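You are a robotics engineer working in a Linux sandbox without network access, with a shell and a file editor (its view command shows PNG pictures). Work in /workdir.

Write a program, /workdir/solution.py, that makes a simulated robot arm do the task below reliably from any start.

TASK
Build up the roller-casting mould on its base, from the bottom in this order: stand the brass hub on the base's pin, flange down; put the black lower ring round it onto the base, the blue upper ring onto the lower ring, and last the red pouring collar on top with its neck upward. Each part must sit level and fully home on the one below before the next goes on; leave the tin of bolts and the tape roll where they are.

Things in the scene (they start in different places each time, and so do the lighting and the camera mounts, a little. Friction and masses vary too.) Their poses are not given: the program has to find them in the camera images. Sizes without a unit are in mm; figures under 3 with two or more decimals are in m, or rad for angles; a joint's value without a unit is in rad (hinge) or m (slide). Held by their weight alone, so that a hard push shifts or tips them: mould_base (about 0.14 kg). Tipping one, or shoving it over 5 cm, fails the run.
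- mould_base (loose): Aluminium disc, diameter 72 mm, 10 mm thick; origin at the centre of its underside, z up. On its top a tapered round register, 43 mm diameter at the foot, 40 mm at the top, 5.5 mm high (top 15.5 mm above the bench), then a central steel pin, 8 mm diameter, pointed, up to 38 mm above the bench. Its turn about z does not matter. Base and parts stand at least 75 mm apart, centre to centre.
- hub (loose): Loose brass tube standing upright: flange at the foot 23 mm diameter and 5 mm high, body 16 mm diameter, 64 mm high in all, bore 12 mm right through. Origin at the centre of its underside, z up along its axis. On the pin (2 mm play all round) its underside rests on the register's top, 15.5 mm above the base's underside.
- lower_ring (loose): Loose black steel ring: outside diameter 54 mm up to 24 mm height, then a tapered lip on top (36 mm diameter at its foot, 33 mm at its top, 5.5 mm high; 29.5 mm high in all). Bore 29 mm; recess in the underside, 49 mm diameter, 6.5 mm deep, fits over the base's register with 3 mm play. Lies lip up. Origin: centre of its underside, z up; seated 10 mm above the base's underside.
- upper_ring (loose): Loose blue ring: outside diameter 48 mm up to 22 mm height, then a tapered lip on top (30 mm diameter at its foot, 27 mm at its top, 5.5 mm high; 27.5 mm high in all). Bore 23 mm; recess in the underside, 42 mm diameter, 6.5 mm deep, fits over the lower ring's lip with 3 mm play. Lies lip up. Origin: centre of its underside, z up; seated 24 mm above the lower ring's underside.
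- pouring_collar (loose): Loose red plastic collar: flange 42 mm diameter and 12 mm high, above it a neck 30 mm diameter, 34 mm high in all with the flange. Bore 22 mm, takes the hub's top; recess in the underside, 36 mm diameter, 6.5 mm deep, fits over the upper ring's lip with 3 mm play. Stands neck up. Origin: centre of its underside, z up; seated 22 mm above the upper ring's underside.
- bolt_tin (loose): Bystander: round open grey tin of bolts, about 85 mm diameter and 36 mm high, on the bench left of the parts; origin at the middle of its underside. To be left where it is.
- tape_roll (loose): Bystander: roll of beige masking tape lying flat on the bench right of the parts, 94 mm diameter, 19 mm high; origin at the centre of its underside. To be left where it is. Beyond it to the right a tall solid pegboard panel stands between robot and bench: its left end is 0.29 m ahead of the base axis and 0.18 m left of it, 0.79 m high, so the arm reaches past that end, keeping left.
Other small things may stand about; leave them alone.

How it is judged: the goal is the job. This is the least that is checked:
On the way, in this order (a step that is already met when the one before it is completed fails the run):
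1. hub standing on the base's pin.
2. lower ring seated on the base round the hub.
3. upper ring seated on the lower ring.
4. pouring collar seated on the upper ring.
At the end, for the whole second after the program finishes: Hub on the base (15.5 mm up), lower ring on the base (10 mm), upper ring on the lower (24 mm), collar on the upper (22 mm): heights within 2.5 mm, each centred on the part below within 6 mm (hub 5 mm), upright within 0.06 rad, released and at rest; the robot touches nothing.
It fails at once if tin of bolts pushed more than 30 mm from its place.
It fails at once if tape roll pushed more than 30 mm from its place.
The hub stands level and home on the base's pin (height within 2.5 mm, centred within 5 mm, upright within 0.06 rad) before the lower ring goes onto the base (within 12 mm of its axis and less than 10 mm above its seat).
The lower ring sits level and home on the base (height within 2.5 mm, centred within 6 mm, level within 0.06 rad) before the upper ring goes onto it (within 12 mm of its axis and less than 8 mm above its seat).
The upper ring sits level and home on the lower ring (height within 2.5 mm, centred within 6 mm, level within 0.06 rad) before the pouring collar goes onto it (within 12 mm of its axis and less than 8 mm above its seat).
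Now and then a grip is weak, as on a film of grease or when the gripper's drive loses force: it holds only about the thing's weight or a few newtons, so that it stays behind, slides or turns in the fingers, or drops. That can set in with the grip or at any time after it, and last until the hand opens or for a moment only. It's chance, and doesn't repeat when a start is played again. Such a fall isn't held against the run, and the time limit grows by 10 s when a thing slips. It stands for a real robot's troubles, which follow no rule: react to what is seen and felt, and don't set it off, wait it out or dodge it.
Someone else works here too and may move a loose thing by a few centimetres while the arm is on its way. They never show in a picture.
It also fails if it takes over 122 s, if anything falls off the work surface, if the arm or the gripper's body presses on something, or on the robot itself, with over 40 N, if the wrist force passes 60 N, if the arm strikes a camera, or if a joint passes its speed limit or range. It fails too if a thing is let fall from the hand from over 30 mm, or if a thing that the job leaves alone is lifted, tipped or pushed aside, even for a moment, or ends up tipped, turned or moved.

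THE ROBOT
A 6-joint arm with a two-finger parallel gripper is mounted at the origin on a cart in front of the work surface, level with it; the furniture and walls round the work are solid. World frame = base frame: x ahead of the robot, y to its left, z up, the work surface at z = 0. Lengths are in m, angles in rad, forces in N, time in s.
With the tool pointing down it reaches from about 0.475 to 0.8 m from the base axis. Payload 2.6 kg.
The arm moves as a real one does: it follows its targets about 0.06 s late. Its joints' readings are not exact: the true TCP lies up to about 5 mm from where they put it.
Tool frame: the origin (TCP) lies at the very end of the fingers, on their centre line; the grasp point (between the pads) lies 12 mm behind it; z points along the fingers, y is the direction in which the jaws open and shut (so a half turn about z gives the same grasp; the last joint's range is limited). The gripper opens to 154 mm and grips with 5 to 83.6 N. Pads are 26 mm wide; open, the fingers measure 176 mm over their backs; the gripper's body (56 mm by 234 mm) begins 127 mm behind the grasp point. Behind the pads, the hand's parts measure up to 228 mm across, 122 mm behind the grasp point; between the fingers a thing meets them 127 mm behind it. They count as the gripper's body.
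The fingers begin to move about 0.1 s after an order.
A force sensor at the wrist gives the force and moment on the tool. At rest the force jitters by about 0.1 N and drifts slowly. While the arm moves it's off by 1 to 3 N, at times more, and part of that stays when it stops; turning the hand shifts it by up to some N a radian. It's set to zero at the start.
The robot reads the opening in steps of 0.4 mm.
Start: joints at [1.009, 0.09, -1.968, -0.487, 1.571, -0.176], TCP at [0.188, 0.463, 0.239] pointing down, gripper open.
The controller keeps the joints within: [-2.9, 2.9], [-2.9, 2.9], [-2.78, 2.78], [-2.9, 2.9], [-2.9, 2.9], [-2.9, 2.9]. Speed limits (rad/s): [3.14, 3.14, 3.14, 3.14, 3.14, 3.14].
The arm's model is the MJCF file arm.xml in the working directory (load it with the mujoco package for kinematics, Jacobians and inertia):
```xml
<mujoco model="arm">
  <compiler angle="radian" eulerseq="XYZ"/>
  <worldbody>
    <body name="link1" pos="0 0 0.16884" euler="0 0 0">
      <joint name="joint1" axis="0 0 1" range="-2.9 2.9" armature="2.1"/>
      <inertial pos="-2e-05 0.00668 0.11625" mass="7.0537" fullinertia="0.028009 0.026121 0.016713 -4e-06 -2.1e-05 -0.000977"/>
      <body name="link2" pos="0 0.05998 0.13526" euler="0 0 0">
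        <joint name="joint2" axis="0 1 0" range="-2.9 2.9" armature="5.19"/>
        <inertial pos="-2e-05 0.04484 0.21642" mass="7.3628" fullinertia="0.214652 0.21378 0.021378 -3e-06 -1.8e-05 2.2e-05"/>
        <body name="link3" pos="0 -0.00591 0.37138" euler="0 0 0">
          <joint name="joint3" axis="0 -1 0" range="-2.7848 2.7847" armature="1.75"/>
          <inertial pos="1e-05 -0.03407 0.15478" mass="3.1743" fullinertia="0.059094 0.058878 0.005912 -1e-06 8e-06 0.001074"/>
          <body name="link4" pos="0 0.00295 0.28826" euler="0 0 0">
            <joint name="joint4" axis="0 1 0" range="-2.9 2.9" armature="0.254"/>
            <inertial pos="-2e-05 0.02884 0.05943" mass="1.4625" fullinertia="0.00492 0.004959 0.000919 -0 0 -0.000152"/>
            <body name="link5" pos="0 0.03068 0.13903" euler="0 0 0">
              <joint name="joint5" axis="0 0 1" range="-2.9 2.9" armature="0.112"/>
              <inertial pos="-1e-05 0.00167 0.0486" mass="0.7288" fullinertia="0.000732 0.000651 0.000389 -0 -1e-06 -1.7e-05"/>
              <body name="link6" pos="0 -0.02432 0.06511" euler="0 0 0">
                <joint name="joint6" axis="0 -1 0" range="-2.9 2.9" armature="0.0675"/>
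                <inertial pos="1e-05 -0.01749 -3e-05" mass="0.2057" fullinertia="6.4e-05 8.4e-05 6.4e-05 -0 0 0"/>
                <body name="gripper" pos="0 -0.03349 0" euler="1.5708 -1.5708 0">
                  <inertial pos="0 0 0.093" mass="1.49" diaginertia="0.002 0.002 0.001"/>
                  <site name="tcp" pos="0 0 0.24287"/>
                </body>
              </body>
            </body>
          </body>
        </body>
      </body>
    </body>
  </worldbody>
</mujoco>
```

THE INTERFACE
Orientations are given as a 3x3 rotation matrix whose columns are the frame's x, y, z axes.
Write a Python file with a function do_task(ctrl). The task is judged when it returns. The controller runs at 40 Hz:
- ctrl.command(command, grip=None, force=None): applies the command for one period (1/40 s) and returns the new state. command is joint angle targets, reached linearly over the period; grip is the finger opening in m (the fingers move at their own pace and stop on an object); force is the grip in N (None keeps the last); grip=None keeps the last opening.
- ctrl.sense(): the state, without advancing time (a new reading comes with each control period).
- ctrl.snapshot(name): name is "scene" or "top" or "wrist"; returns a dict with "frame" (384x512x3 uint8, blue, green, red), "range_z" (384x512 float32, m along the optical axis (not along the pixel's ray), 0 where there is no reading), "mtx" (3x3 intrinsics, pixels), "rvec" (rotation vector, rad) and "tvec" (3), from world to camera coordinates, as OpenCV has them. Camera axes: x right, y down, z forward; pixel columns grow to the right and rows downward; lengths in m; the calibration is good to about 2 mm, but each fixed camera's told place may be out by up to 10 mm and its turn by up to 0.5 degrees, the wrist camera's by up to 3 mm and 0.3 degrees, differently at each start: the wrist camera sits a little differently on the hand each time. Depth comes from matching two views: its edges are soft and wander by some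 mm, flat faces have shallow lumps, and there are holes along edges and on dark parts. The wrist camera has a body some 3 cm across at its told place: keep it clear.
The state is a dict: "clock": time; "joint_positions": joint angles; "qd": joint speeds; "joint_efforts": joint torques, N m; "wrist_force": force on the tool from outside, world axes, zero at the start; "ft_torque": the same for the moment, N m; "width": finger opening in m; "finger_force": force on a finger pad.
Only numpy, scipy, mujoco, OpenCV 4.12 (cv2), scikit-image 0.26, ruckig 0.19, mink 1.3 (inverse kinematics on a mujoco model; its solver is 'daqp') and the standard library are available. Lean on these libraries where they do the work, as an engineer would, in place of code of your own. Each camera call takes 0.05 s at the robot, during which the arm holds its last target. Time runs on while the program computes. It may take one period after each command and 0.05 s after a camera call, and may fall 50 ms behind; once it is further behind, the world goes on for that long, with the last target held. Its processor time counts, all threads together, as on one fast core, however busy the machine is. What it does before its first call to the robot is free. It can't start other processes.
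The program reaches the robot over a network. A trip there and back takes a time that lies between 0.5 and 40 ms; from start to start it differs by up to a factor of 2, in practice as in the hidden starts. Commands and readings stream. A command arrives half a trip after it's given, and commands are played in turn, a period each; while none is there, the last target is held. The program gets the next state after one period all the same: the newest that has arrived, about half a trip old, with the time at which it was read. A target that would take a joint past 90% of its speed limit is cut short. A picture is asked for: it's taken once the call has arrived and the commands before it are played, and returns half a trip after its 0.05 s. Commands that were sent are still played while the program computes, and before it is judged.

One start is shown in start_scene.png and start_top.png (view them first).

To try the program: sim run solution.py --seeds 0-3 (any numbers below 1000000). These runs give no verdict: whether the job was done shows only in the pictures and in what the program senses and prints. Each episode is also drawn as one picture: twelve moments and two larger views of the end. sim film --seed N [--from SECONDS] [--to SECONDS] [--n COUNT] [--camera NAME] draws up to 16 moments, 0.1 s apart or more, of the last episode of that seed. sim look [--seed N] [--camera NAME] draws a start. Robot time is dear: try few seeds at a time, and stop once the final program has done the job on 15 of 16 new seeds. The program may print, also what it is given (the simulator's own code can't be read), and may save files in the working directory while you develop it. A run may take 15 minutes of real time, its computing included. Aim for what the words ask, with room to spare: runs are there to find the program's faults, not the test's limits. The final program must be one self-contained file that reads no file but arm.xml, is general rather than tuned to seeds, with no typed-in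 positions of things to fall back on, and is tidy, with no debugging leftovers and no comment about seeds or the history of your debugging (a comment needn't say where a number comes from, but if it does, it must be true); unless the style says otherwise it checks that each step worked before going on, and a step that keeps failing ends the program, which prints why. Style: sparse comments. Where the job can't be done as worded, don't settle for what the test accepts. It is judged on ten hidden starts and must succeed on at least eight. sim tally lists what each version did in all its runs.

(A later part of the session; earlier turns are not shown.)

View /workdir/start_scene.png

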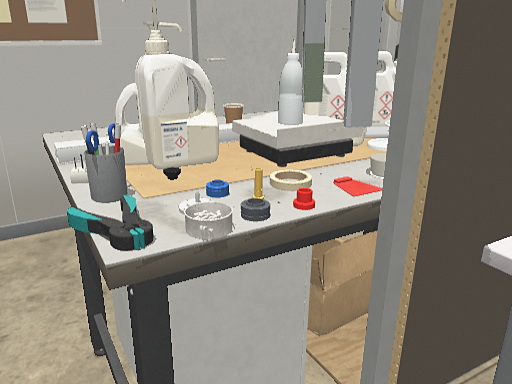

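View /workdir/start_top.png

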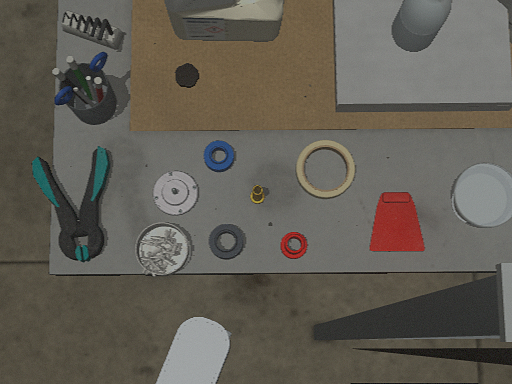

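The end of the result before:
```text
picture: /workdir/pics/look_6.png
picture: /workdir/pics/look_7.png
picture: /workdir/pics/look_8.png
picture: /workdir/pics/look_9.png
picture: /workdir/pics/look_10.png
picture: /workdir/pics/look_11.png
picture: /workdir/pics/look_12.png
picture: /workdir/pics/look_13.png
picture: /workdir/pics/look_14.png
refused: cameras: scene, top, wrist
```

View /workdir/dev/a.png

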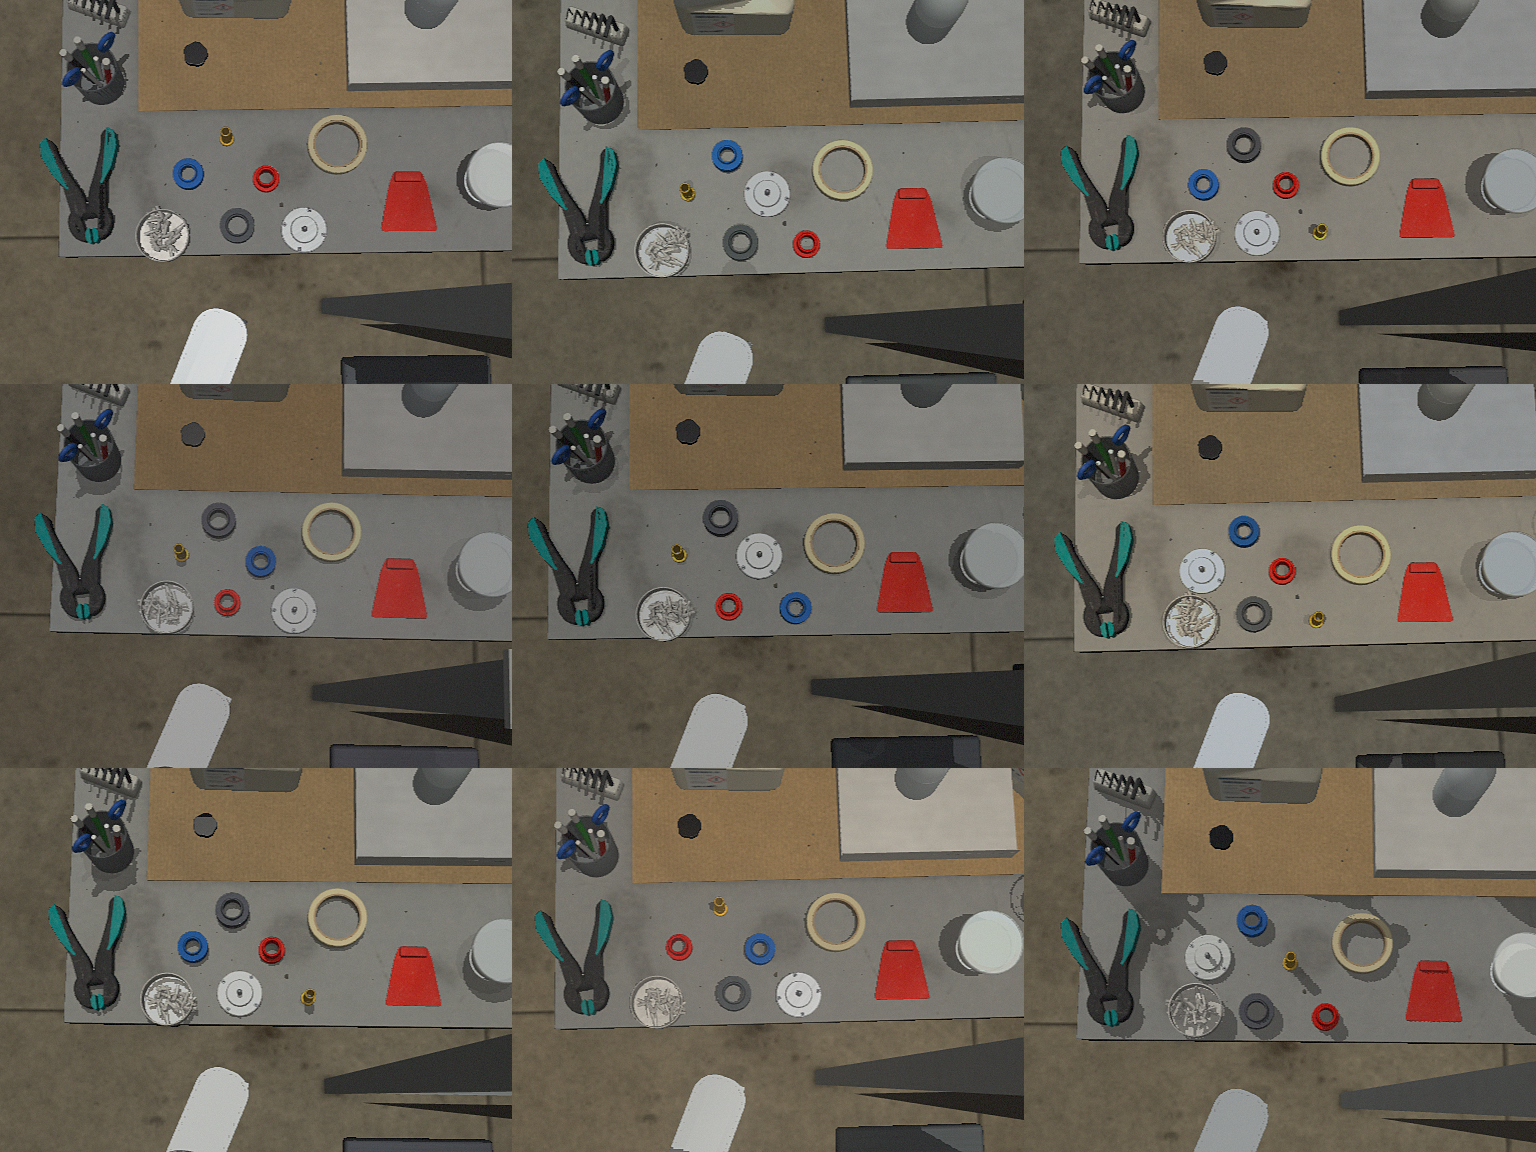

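```bash
cd /workdir; cat > dev/lib.py <<'E'
import numpy as np, mujoco, mink, cv2, pickle, time
from ruckig import Ruckig, InputParameter, Trajectory
DT=1/40
def rot(az,t):
    l=np.array([np.cos(az),np.sin(az),0]);ez=np.array([0,0,1.])
    z=-(np.sin(t)*l+np.cos(t)*ez);x=-np.cos(t)*l+np.sin(t)*ez
    return np.column_stack([x,np.cross(z,x),z])
class Kin:
    def __init__(s):
        s.m=mujoco.MjModel.from_xml_path('arm.xml');s.c=mink.Configuration(s.m)
        s.t=mink.FrameTask('tcp','site',1.,.3,lm_damping=1e-3)
    def fk(s,q):
        s.c.update(q);T=s.c.get_transform_frame_to_world('tcp','site');return T.translation().copy(),T.rotation().as_matrix()
    def ik(s,p,R,q):
        s.c.update(q);s.t.set_target(mink.SE3.from_rotation_and_translation(mink.SO3.from_matrix(R),np.array(p,float)))
        for i in range(50):
            if np.abs(s.t.compute_error(s.c)).max()<2e-5:break
            s.c.integrate_inplace(mink.solve_ik(s.c,[s.t],1.,'daqp',damping=1e-6),1.)
        return s.c.q.copy()
def traj(a,b,v,acc):
    n=len(a);i=InputParameter(n);i.current_position=list(a);i.target_position=list(b);i.max_velocity=list(v);i.max_acceleration=list(acc);i.max_jerk=[x*8 for x in acc]
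    T=Trajectory(n);Ruckig(n).calculate(i,T)
    return [np.array(T.at_time(min(t,T.duration))[0]) for t in np.arange(DT,T.duration+DT,DT)]
E
cat > dev/k.py <<'E'
exec(open('dev/lib.py').read())
np.set_printoptions(precision=3,suppress=True)
k=Kin();q0=np.array([1.009,.09,-1.968,-.487,1.571,-.176])
for p,az,t in [((.42,.46,.16),2.5,.6),((.42,.42,.10),2.45,.7),((.50,.51,.10),2.45,.7),((.50,.44,.1),2.45,.75),((.42,.32,.02),2.4,.7),((.5,.38,.02),2.4,.7),((.56,.45,.02),2.4,.7)]:
    t0=time.time();q=k.ik(p,rot(az,t),q0+[0,0,0,0,0,1.5]);print(p,q,k.fk(q)[0],time.time()-t0)
E
python dev/k.py
```

```text
(0.42, 0.46, 0.16) [ 0.963  0.599 -1.728 -0.734  0.971  1.612] [0.42 0.46 0.16] 0.003566265106201172
(0.42, 0.42, 0.1) [ 0.964  0.706 -1.862 -0.927  0.874  1.681] [0.42 0.42 0.1 ] 0.001977682113647461
(0.5, 0.51, 0.1) [ 0.944  0.922 -1.356 -0.653  0.873  1.655] [0.5  0.51 0.1 ] 0.002496957778930664
(0.5, 0.44, 0.1) [ 0.899  0.845 -1.632 -0.888  0.821  1.597] [0.5  0.44 0.1 ] 0.0020749568939208984
(0.42, 0.32, 0.02) [ 0.853  0.88  -2.152 -1.441  0.871  1.602] [0.42 0.32 0.02] 0.0020432472229003906
(0.5, 0.38, 0.02) [ 0.819  0.965 -1.794 -1.196  0.871  1.558] [0.5  0.38 0.02] 0.002547025680541992
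(0.56, 0.45, 0.02) [ 0.825  1.087 -1.394 -0.914  0.871  1.565] [0.56 0.45 0.02] 0.00299835205078125
```

```bash
cd /workdir; cat dev/lib.py > dev/probe1.py; cat >> dev/probe1.py <<'E'
def do_task(ctrl):
    k=Kin();s=ctrl.sense();q=s['joint_positions'].copy();out=[]
    def shot():
        for i in range(10):s=ctrl.command(q)
        d={n:ctrl.snapshot(n) for n in ("top","scene","wrist")};d['s']=ctrl.sense();d['q']=q.copy();out.append(d)
        print(np.round(d['s']['joint_positions']-q,4),d['s']['wrist_force'],d['s']['width'],d['s']['clock'])
    shot()
    cur=np.array([.40,.48,.19,2.5,.6])
    q1=k.ik(cur[:3],rot(*cur[3:]),q+[0,0,0,0,0,1.5])
    for q in traj(q,q1,[1.2]*6,[2]*6):ctrl.command(q)
    shot()
    for goal,g in [([.44,.47,.12,2.45,.7],.154),([.425,.425,.10,2.45,.7],.07),([.50,.51,.10,2.45,.7],.07),([.50,.45,.10,2.45,.75],.04),([.425,.40,.10,2.45,.7],.0)]:
        for c in traj(cur,goal,[.25]*3+[1,1],[.6]*3+[2,2]):
            q=k.ik(c[:3],rot(*c[3:]),q);ctrl.command(q,grip=g)
        cur=np.array(goal)
        for i in range(20):ctrl.command(q)
        shot()
    pickle.dump(out,open(f'/workdir/dev/p1_{int(time.time()*1000)}.pkl','wb'))
E
sim run dev/probe1.py --seeds 0; sim run dev/probe1.py --seeds 11
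cat > dev/v2.py <<'E'
import pickle,glob,numpy as np,cv2
for i,f in enumerate(sorted(glob.glob('dev/p1*.pkl'))):
    o=pickle.load(open(f,'rb'))[1:]
    for n in('top','scene','wrist'):
        I=[d[n]['frame'] for d in o];cv2.imwrite(f'dev/{n}{i}.png',np.vstack([np.hstack(I[:3]),np.hstack(I[3:])]))
E
python dev/v2.py
```

View /workdir/dev/top0.png

View /workdir/dev/wrist0.png

View /workdir/dev/scene0.png

```text
seed 0: ran (13.6 s)
  peaks (forces smoothed over 0.04 s; joint_speed as a share of its limit): {'wrist_N': 2.94, 'joint_speed': 0.38}
  printed:
    [-0.      0.0007  0.0002  0.0011 -0.0001  0.    ] [-0.08653592 -0.57036383 -0.68457929] 0.154452 0.4833
    [ 0.0018  0.0028  0.001  -0.0001  0.0005 -0.0001] [ 1.02592533 -1.75597181  0.96821985] 0.154452 3.25
    [-0.0008  0.      0.0006 -0.001  -0.0002  0.0001] [ 0.84683088 -2.00042742  0.51743342] 0.154086 5.075
    [-0.      0.      0.      0.0002 -0.0004  0.0001] [ 0.89696311 -1.8287038   0.61609886] 0.069906 6.7667
    [-0.0005 -0.     -0.0001 -0.     -0.0002 -0.    ] [ 0.74593919 -2.07750491  0.6870935 ] 0.069906 8.6667
    [-0.0005  0.      0.      0.      0.0001  0.    ] [ 0.68410096 -1.71438739  1.02051253] 0.039894 10.4417
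    [ 0.0001 -0.0021 -0.0004 -0.0003 -0.     -0.    ] [ 1.04049772 -1.93262809  0.5259641 ] 0.000366 12.2833
seed 0 drawn, picture: /workdir/pics/film_3_0.png
1 run
seed 11: ran (13.71 s, 0.16 s of it while the program computed)
  peaks (forces smoothed over 0.04 s; joint_speed as a share of its limit): {'wrist_N': 2.94, 'joint_speed': 0.38}
  printed:
    [-0.0001  0.0007  0.0003  0.0011 -0.0001 -0.    ] [-0.07014701 -0.53921689 -0.52236451] 0.154452 0.475
    [ 0.0017  0.0029  0.001  -0.0001  0.0006 -0.0001] [-0.32088524  0.47592982 -0.2172316 ] 0.154452 3.2417
    [-0.0008  0.      0.0005 -0.001  -0.0002  0.0001] [-0.31096664  0.44050749 -0.51185443] 0.154086 5.05
    [-0.     -0.      0.      0.0002 -0.0004  0.    ] [-0.62484605  0.62711299 -0.22108903] 0.069906 6.7417
    [-0.0005 -0.     -0.0001 -0.0001 -0.0002 -0.    ] [-0.48123048  0.25759058 -0.5814089 ] 0.069906 8.6333
    [-0.0005  0.      0.0001  0.      0.0001 -0.    ] [-0.60781413  0.66635514 -0.28298354] 0.039894 10.4
    [ 0.0001 -0.0022 -0.0003 -0.0003 -0.0001 -0.    ] [-0.28565432  0.46218736 -0.4437915 ] 0.000366 12.2417
seed 11 drawn, picture: /workdir/pics/film_4_11.png
1 run
```

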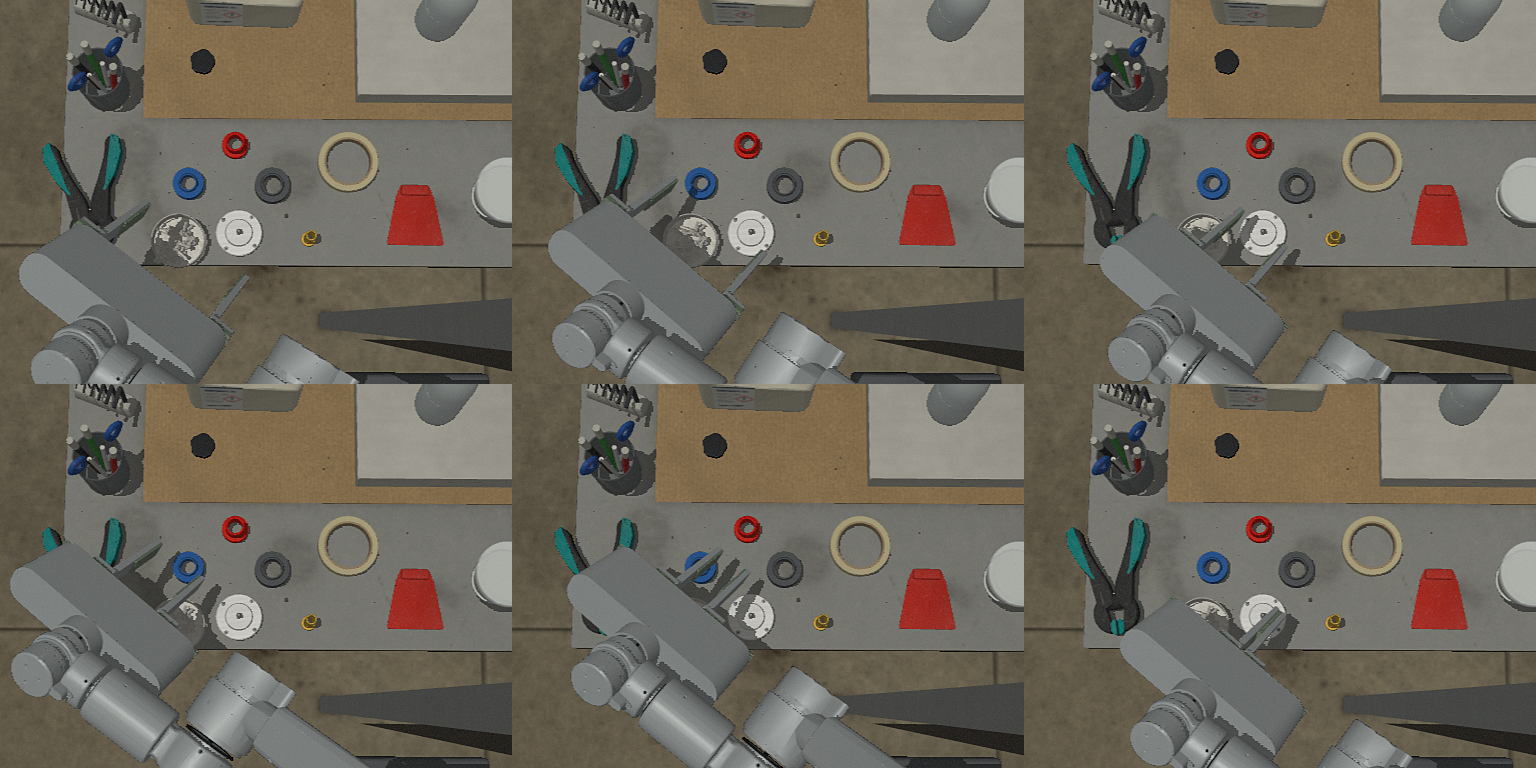

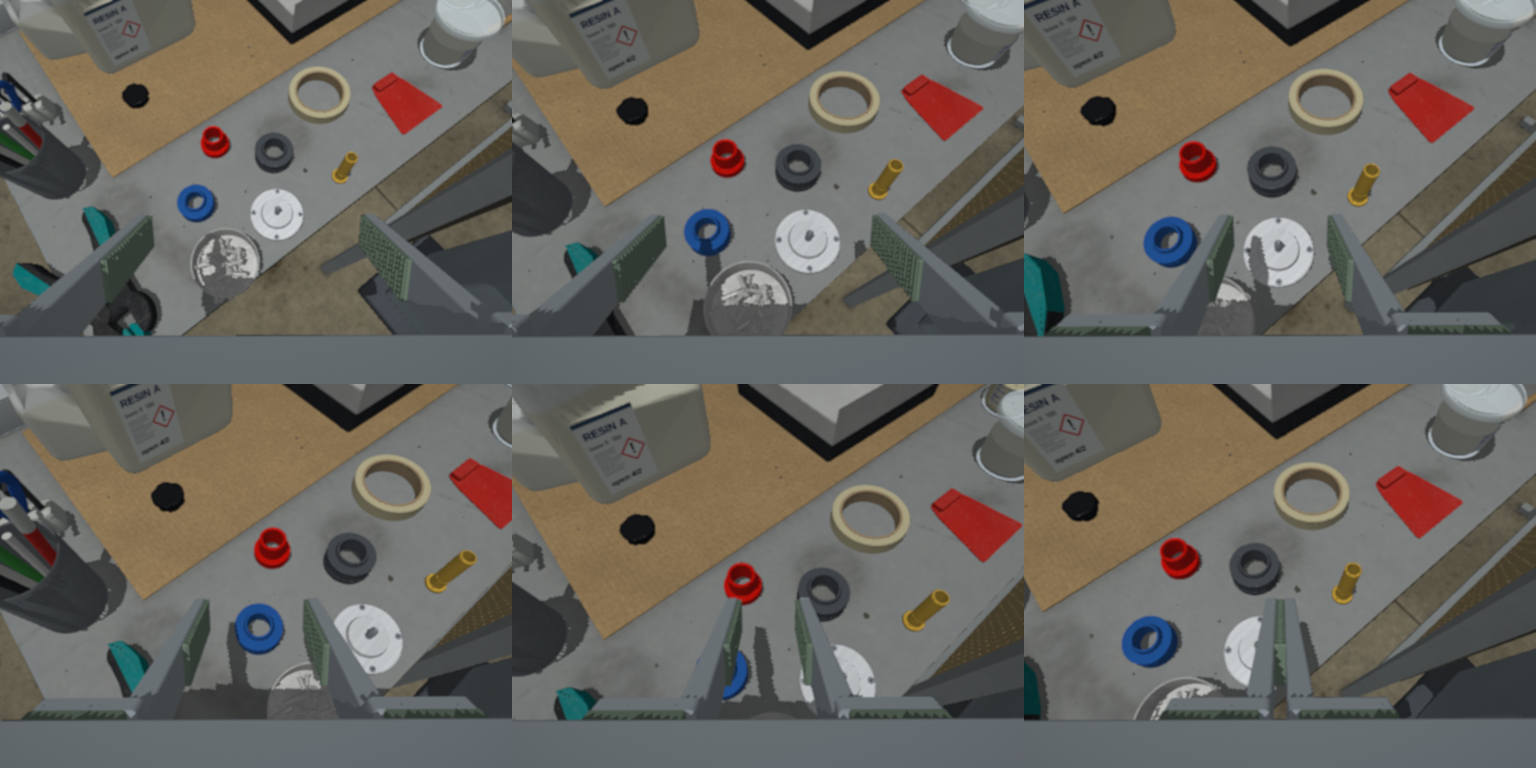

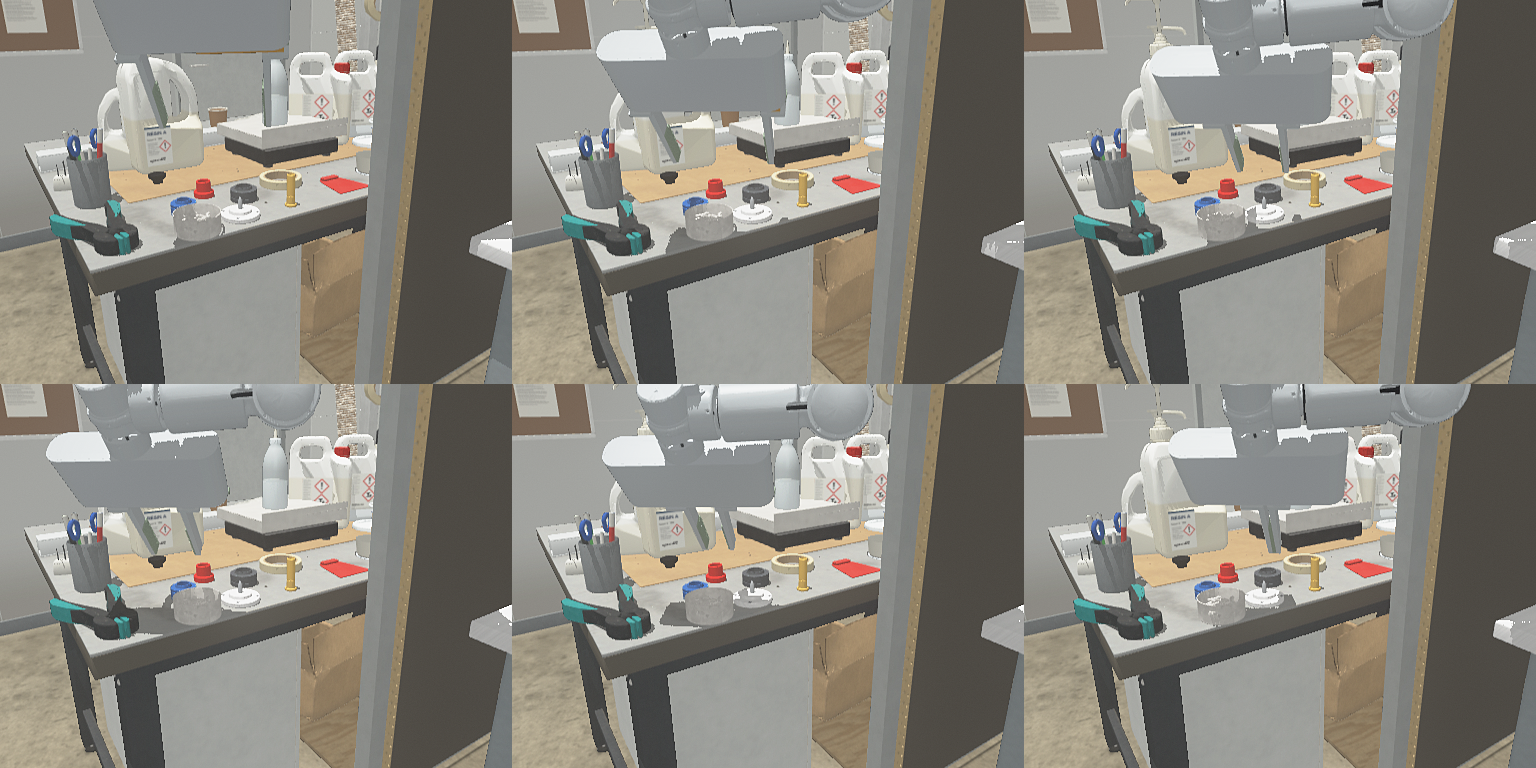

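```bash
cd /workdir; cat > dev/v3.py <<'E'
import pickle,glob,numpy as np,cv2,mujoco
np.set_printoptions(precision=4,suppress=True,linewidth=150)
def cloud(s):
    K=s['mtx'];z=s['range_z'];v,u=np.mgrid[:384,:512]
    p=np.dstack([(u-K[0,2])/K[0,0]*z,(v-K[1,2])/K[1,1]*z,z]);R=cv2.Rodrigues(s['rvec'])[0]
    return (p-s['tvec'])@R
m=mujoco.MjModel.from_xml_path('arm.xml');D=mujoco.MjData(m)
row=[]
for f in sorted(glob.glob('dev/p1*.pkl')):
    d=pickle.load(open(f,'rb'))[4];q=d['s']['joint_positions'];D.qpos[:]=q;mujoco.mj_kinematics(m,D)
    c,s=np.cos(q[0]),np.sin(q[0]);A=np.array([[c,-s,0],[s,c,0],[0,0,1]])
    P=cloud(d['top'])[d['top']['range_z']>0]@A
    im=np.zeros((800,900,3),'u1')
    px=lambda P:(((P[...,0]-.15)*1500).astype(int),((.35-P[...,1])*1500).astype(int))
    for x in np.arange(.15,.75,.05): cv2.line(im,(int((x-.15)*1500),0),(int((x-.15)*1500),800),(70,70,70));cv2.putText(im,f'{x:.2f}',(int((x-.15)*1500),795),0,.4,(255,255,255))
    for y in np.arange(-.15,.35,.025): cv2.line(im,(0,int((.35-y)*1500)),(900,int((.35-y)*1500)),(70,70,70));cv2.putText(im,f'{y:.3f}',(0,int((.35-y)*1500)),0,.4,(255,255,255))
    P=P[P[:,2]>.08];u,v=px(P);k=(u>=0)&(u<900)&(v>=0)&(v<800)
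    col=cv2.applyColorMap((np.clip(P[k,2]/.6,0,1)*255).astype('u1')[:,None],cv2.COLORMAP_TURBO)[:,0];im[v[k],u[k]]=col
    for b in D.xpos[3:]@A:
        u,v=px(b);cv2.circle(im,(int(u),int(v)),4,(255,255,255),-1)
    print(q,D.xpos@A)
    row.append(im)
cv2.imwrite('dev/a.png',np.hstack(row))
rows=[]
for f in sorted(glob.glob('dev/p1*.pkl')):
    s=pickle.load(open(f,'rb'))[3]['wrist'];P=cloud(s)
    h=np.clip((P[...,2]+.01)/.06,0,1);im=cv2.applyColorMap((h*255).astype('u1'),cv2.COLORMAP_TURBO);im[s['range_z']==0]=0
    rows.append(cv2.resize(np.hstack([s['frame'][110:310,100:400],im[110:310,100:400]]),None,fx=3,fy=3,interpolation=cv2.INTER_CUBIC))
cv2.imwrite('dev/b.png',np.vstack(rows))
E
python dev/v3.py
```

View /workdir/dev/a.png

View /workdir/dev/b.png

```text
[ 0.9432  0.9222 -1.3563 -0.6535  0.8723  1.655 ] [[0.     0.     0.    ]
 [0.     0.     0.1688]
 [0.     0.06   0.3041]
 [0.296  0.0541 0.5284]
 [0.515  0.057  0.341 ]
 [0.6538 0.0877 0.3335]
 [0.7178 0.0721 0.3114]
 [0.7164 0.0505 0.2858]]
[ 0.9432  0.9222 -1.3563 -0.6536  0.8723  1.655 ] [[ 0.      0.      0.    ]
 [ 0.      0.      0.1688]
 [-0.      0.06    0.3041]
 [ 0.296   0.0541  0.5284]
 [ 0.515   0.057   0.341 ]
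 [ 0.6538  0.0877  0.3335]
 [ 0.7178  0.0721  0.3114]
 [ 0.7164  0.0505  0.2858]]
```

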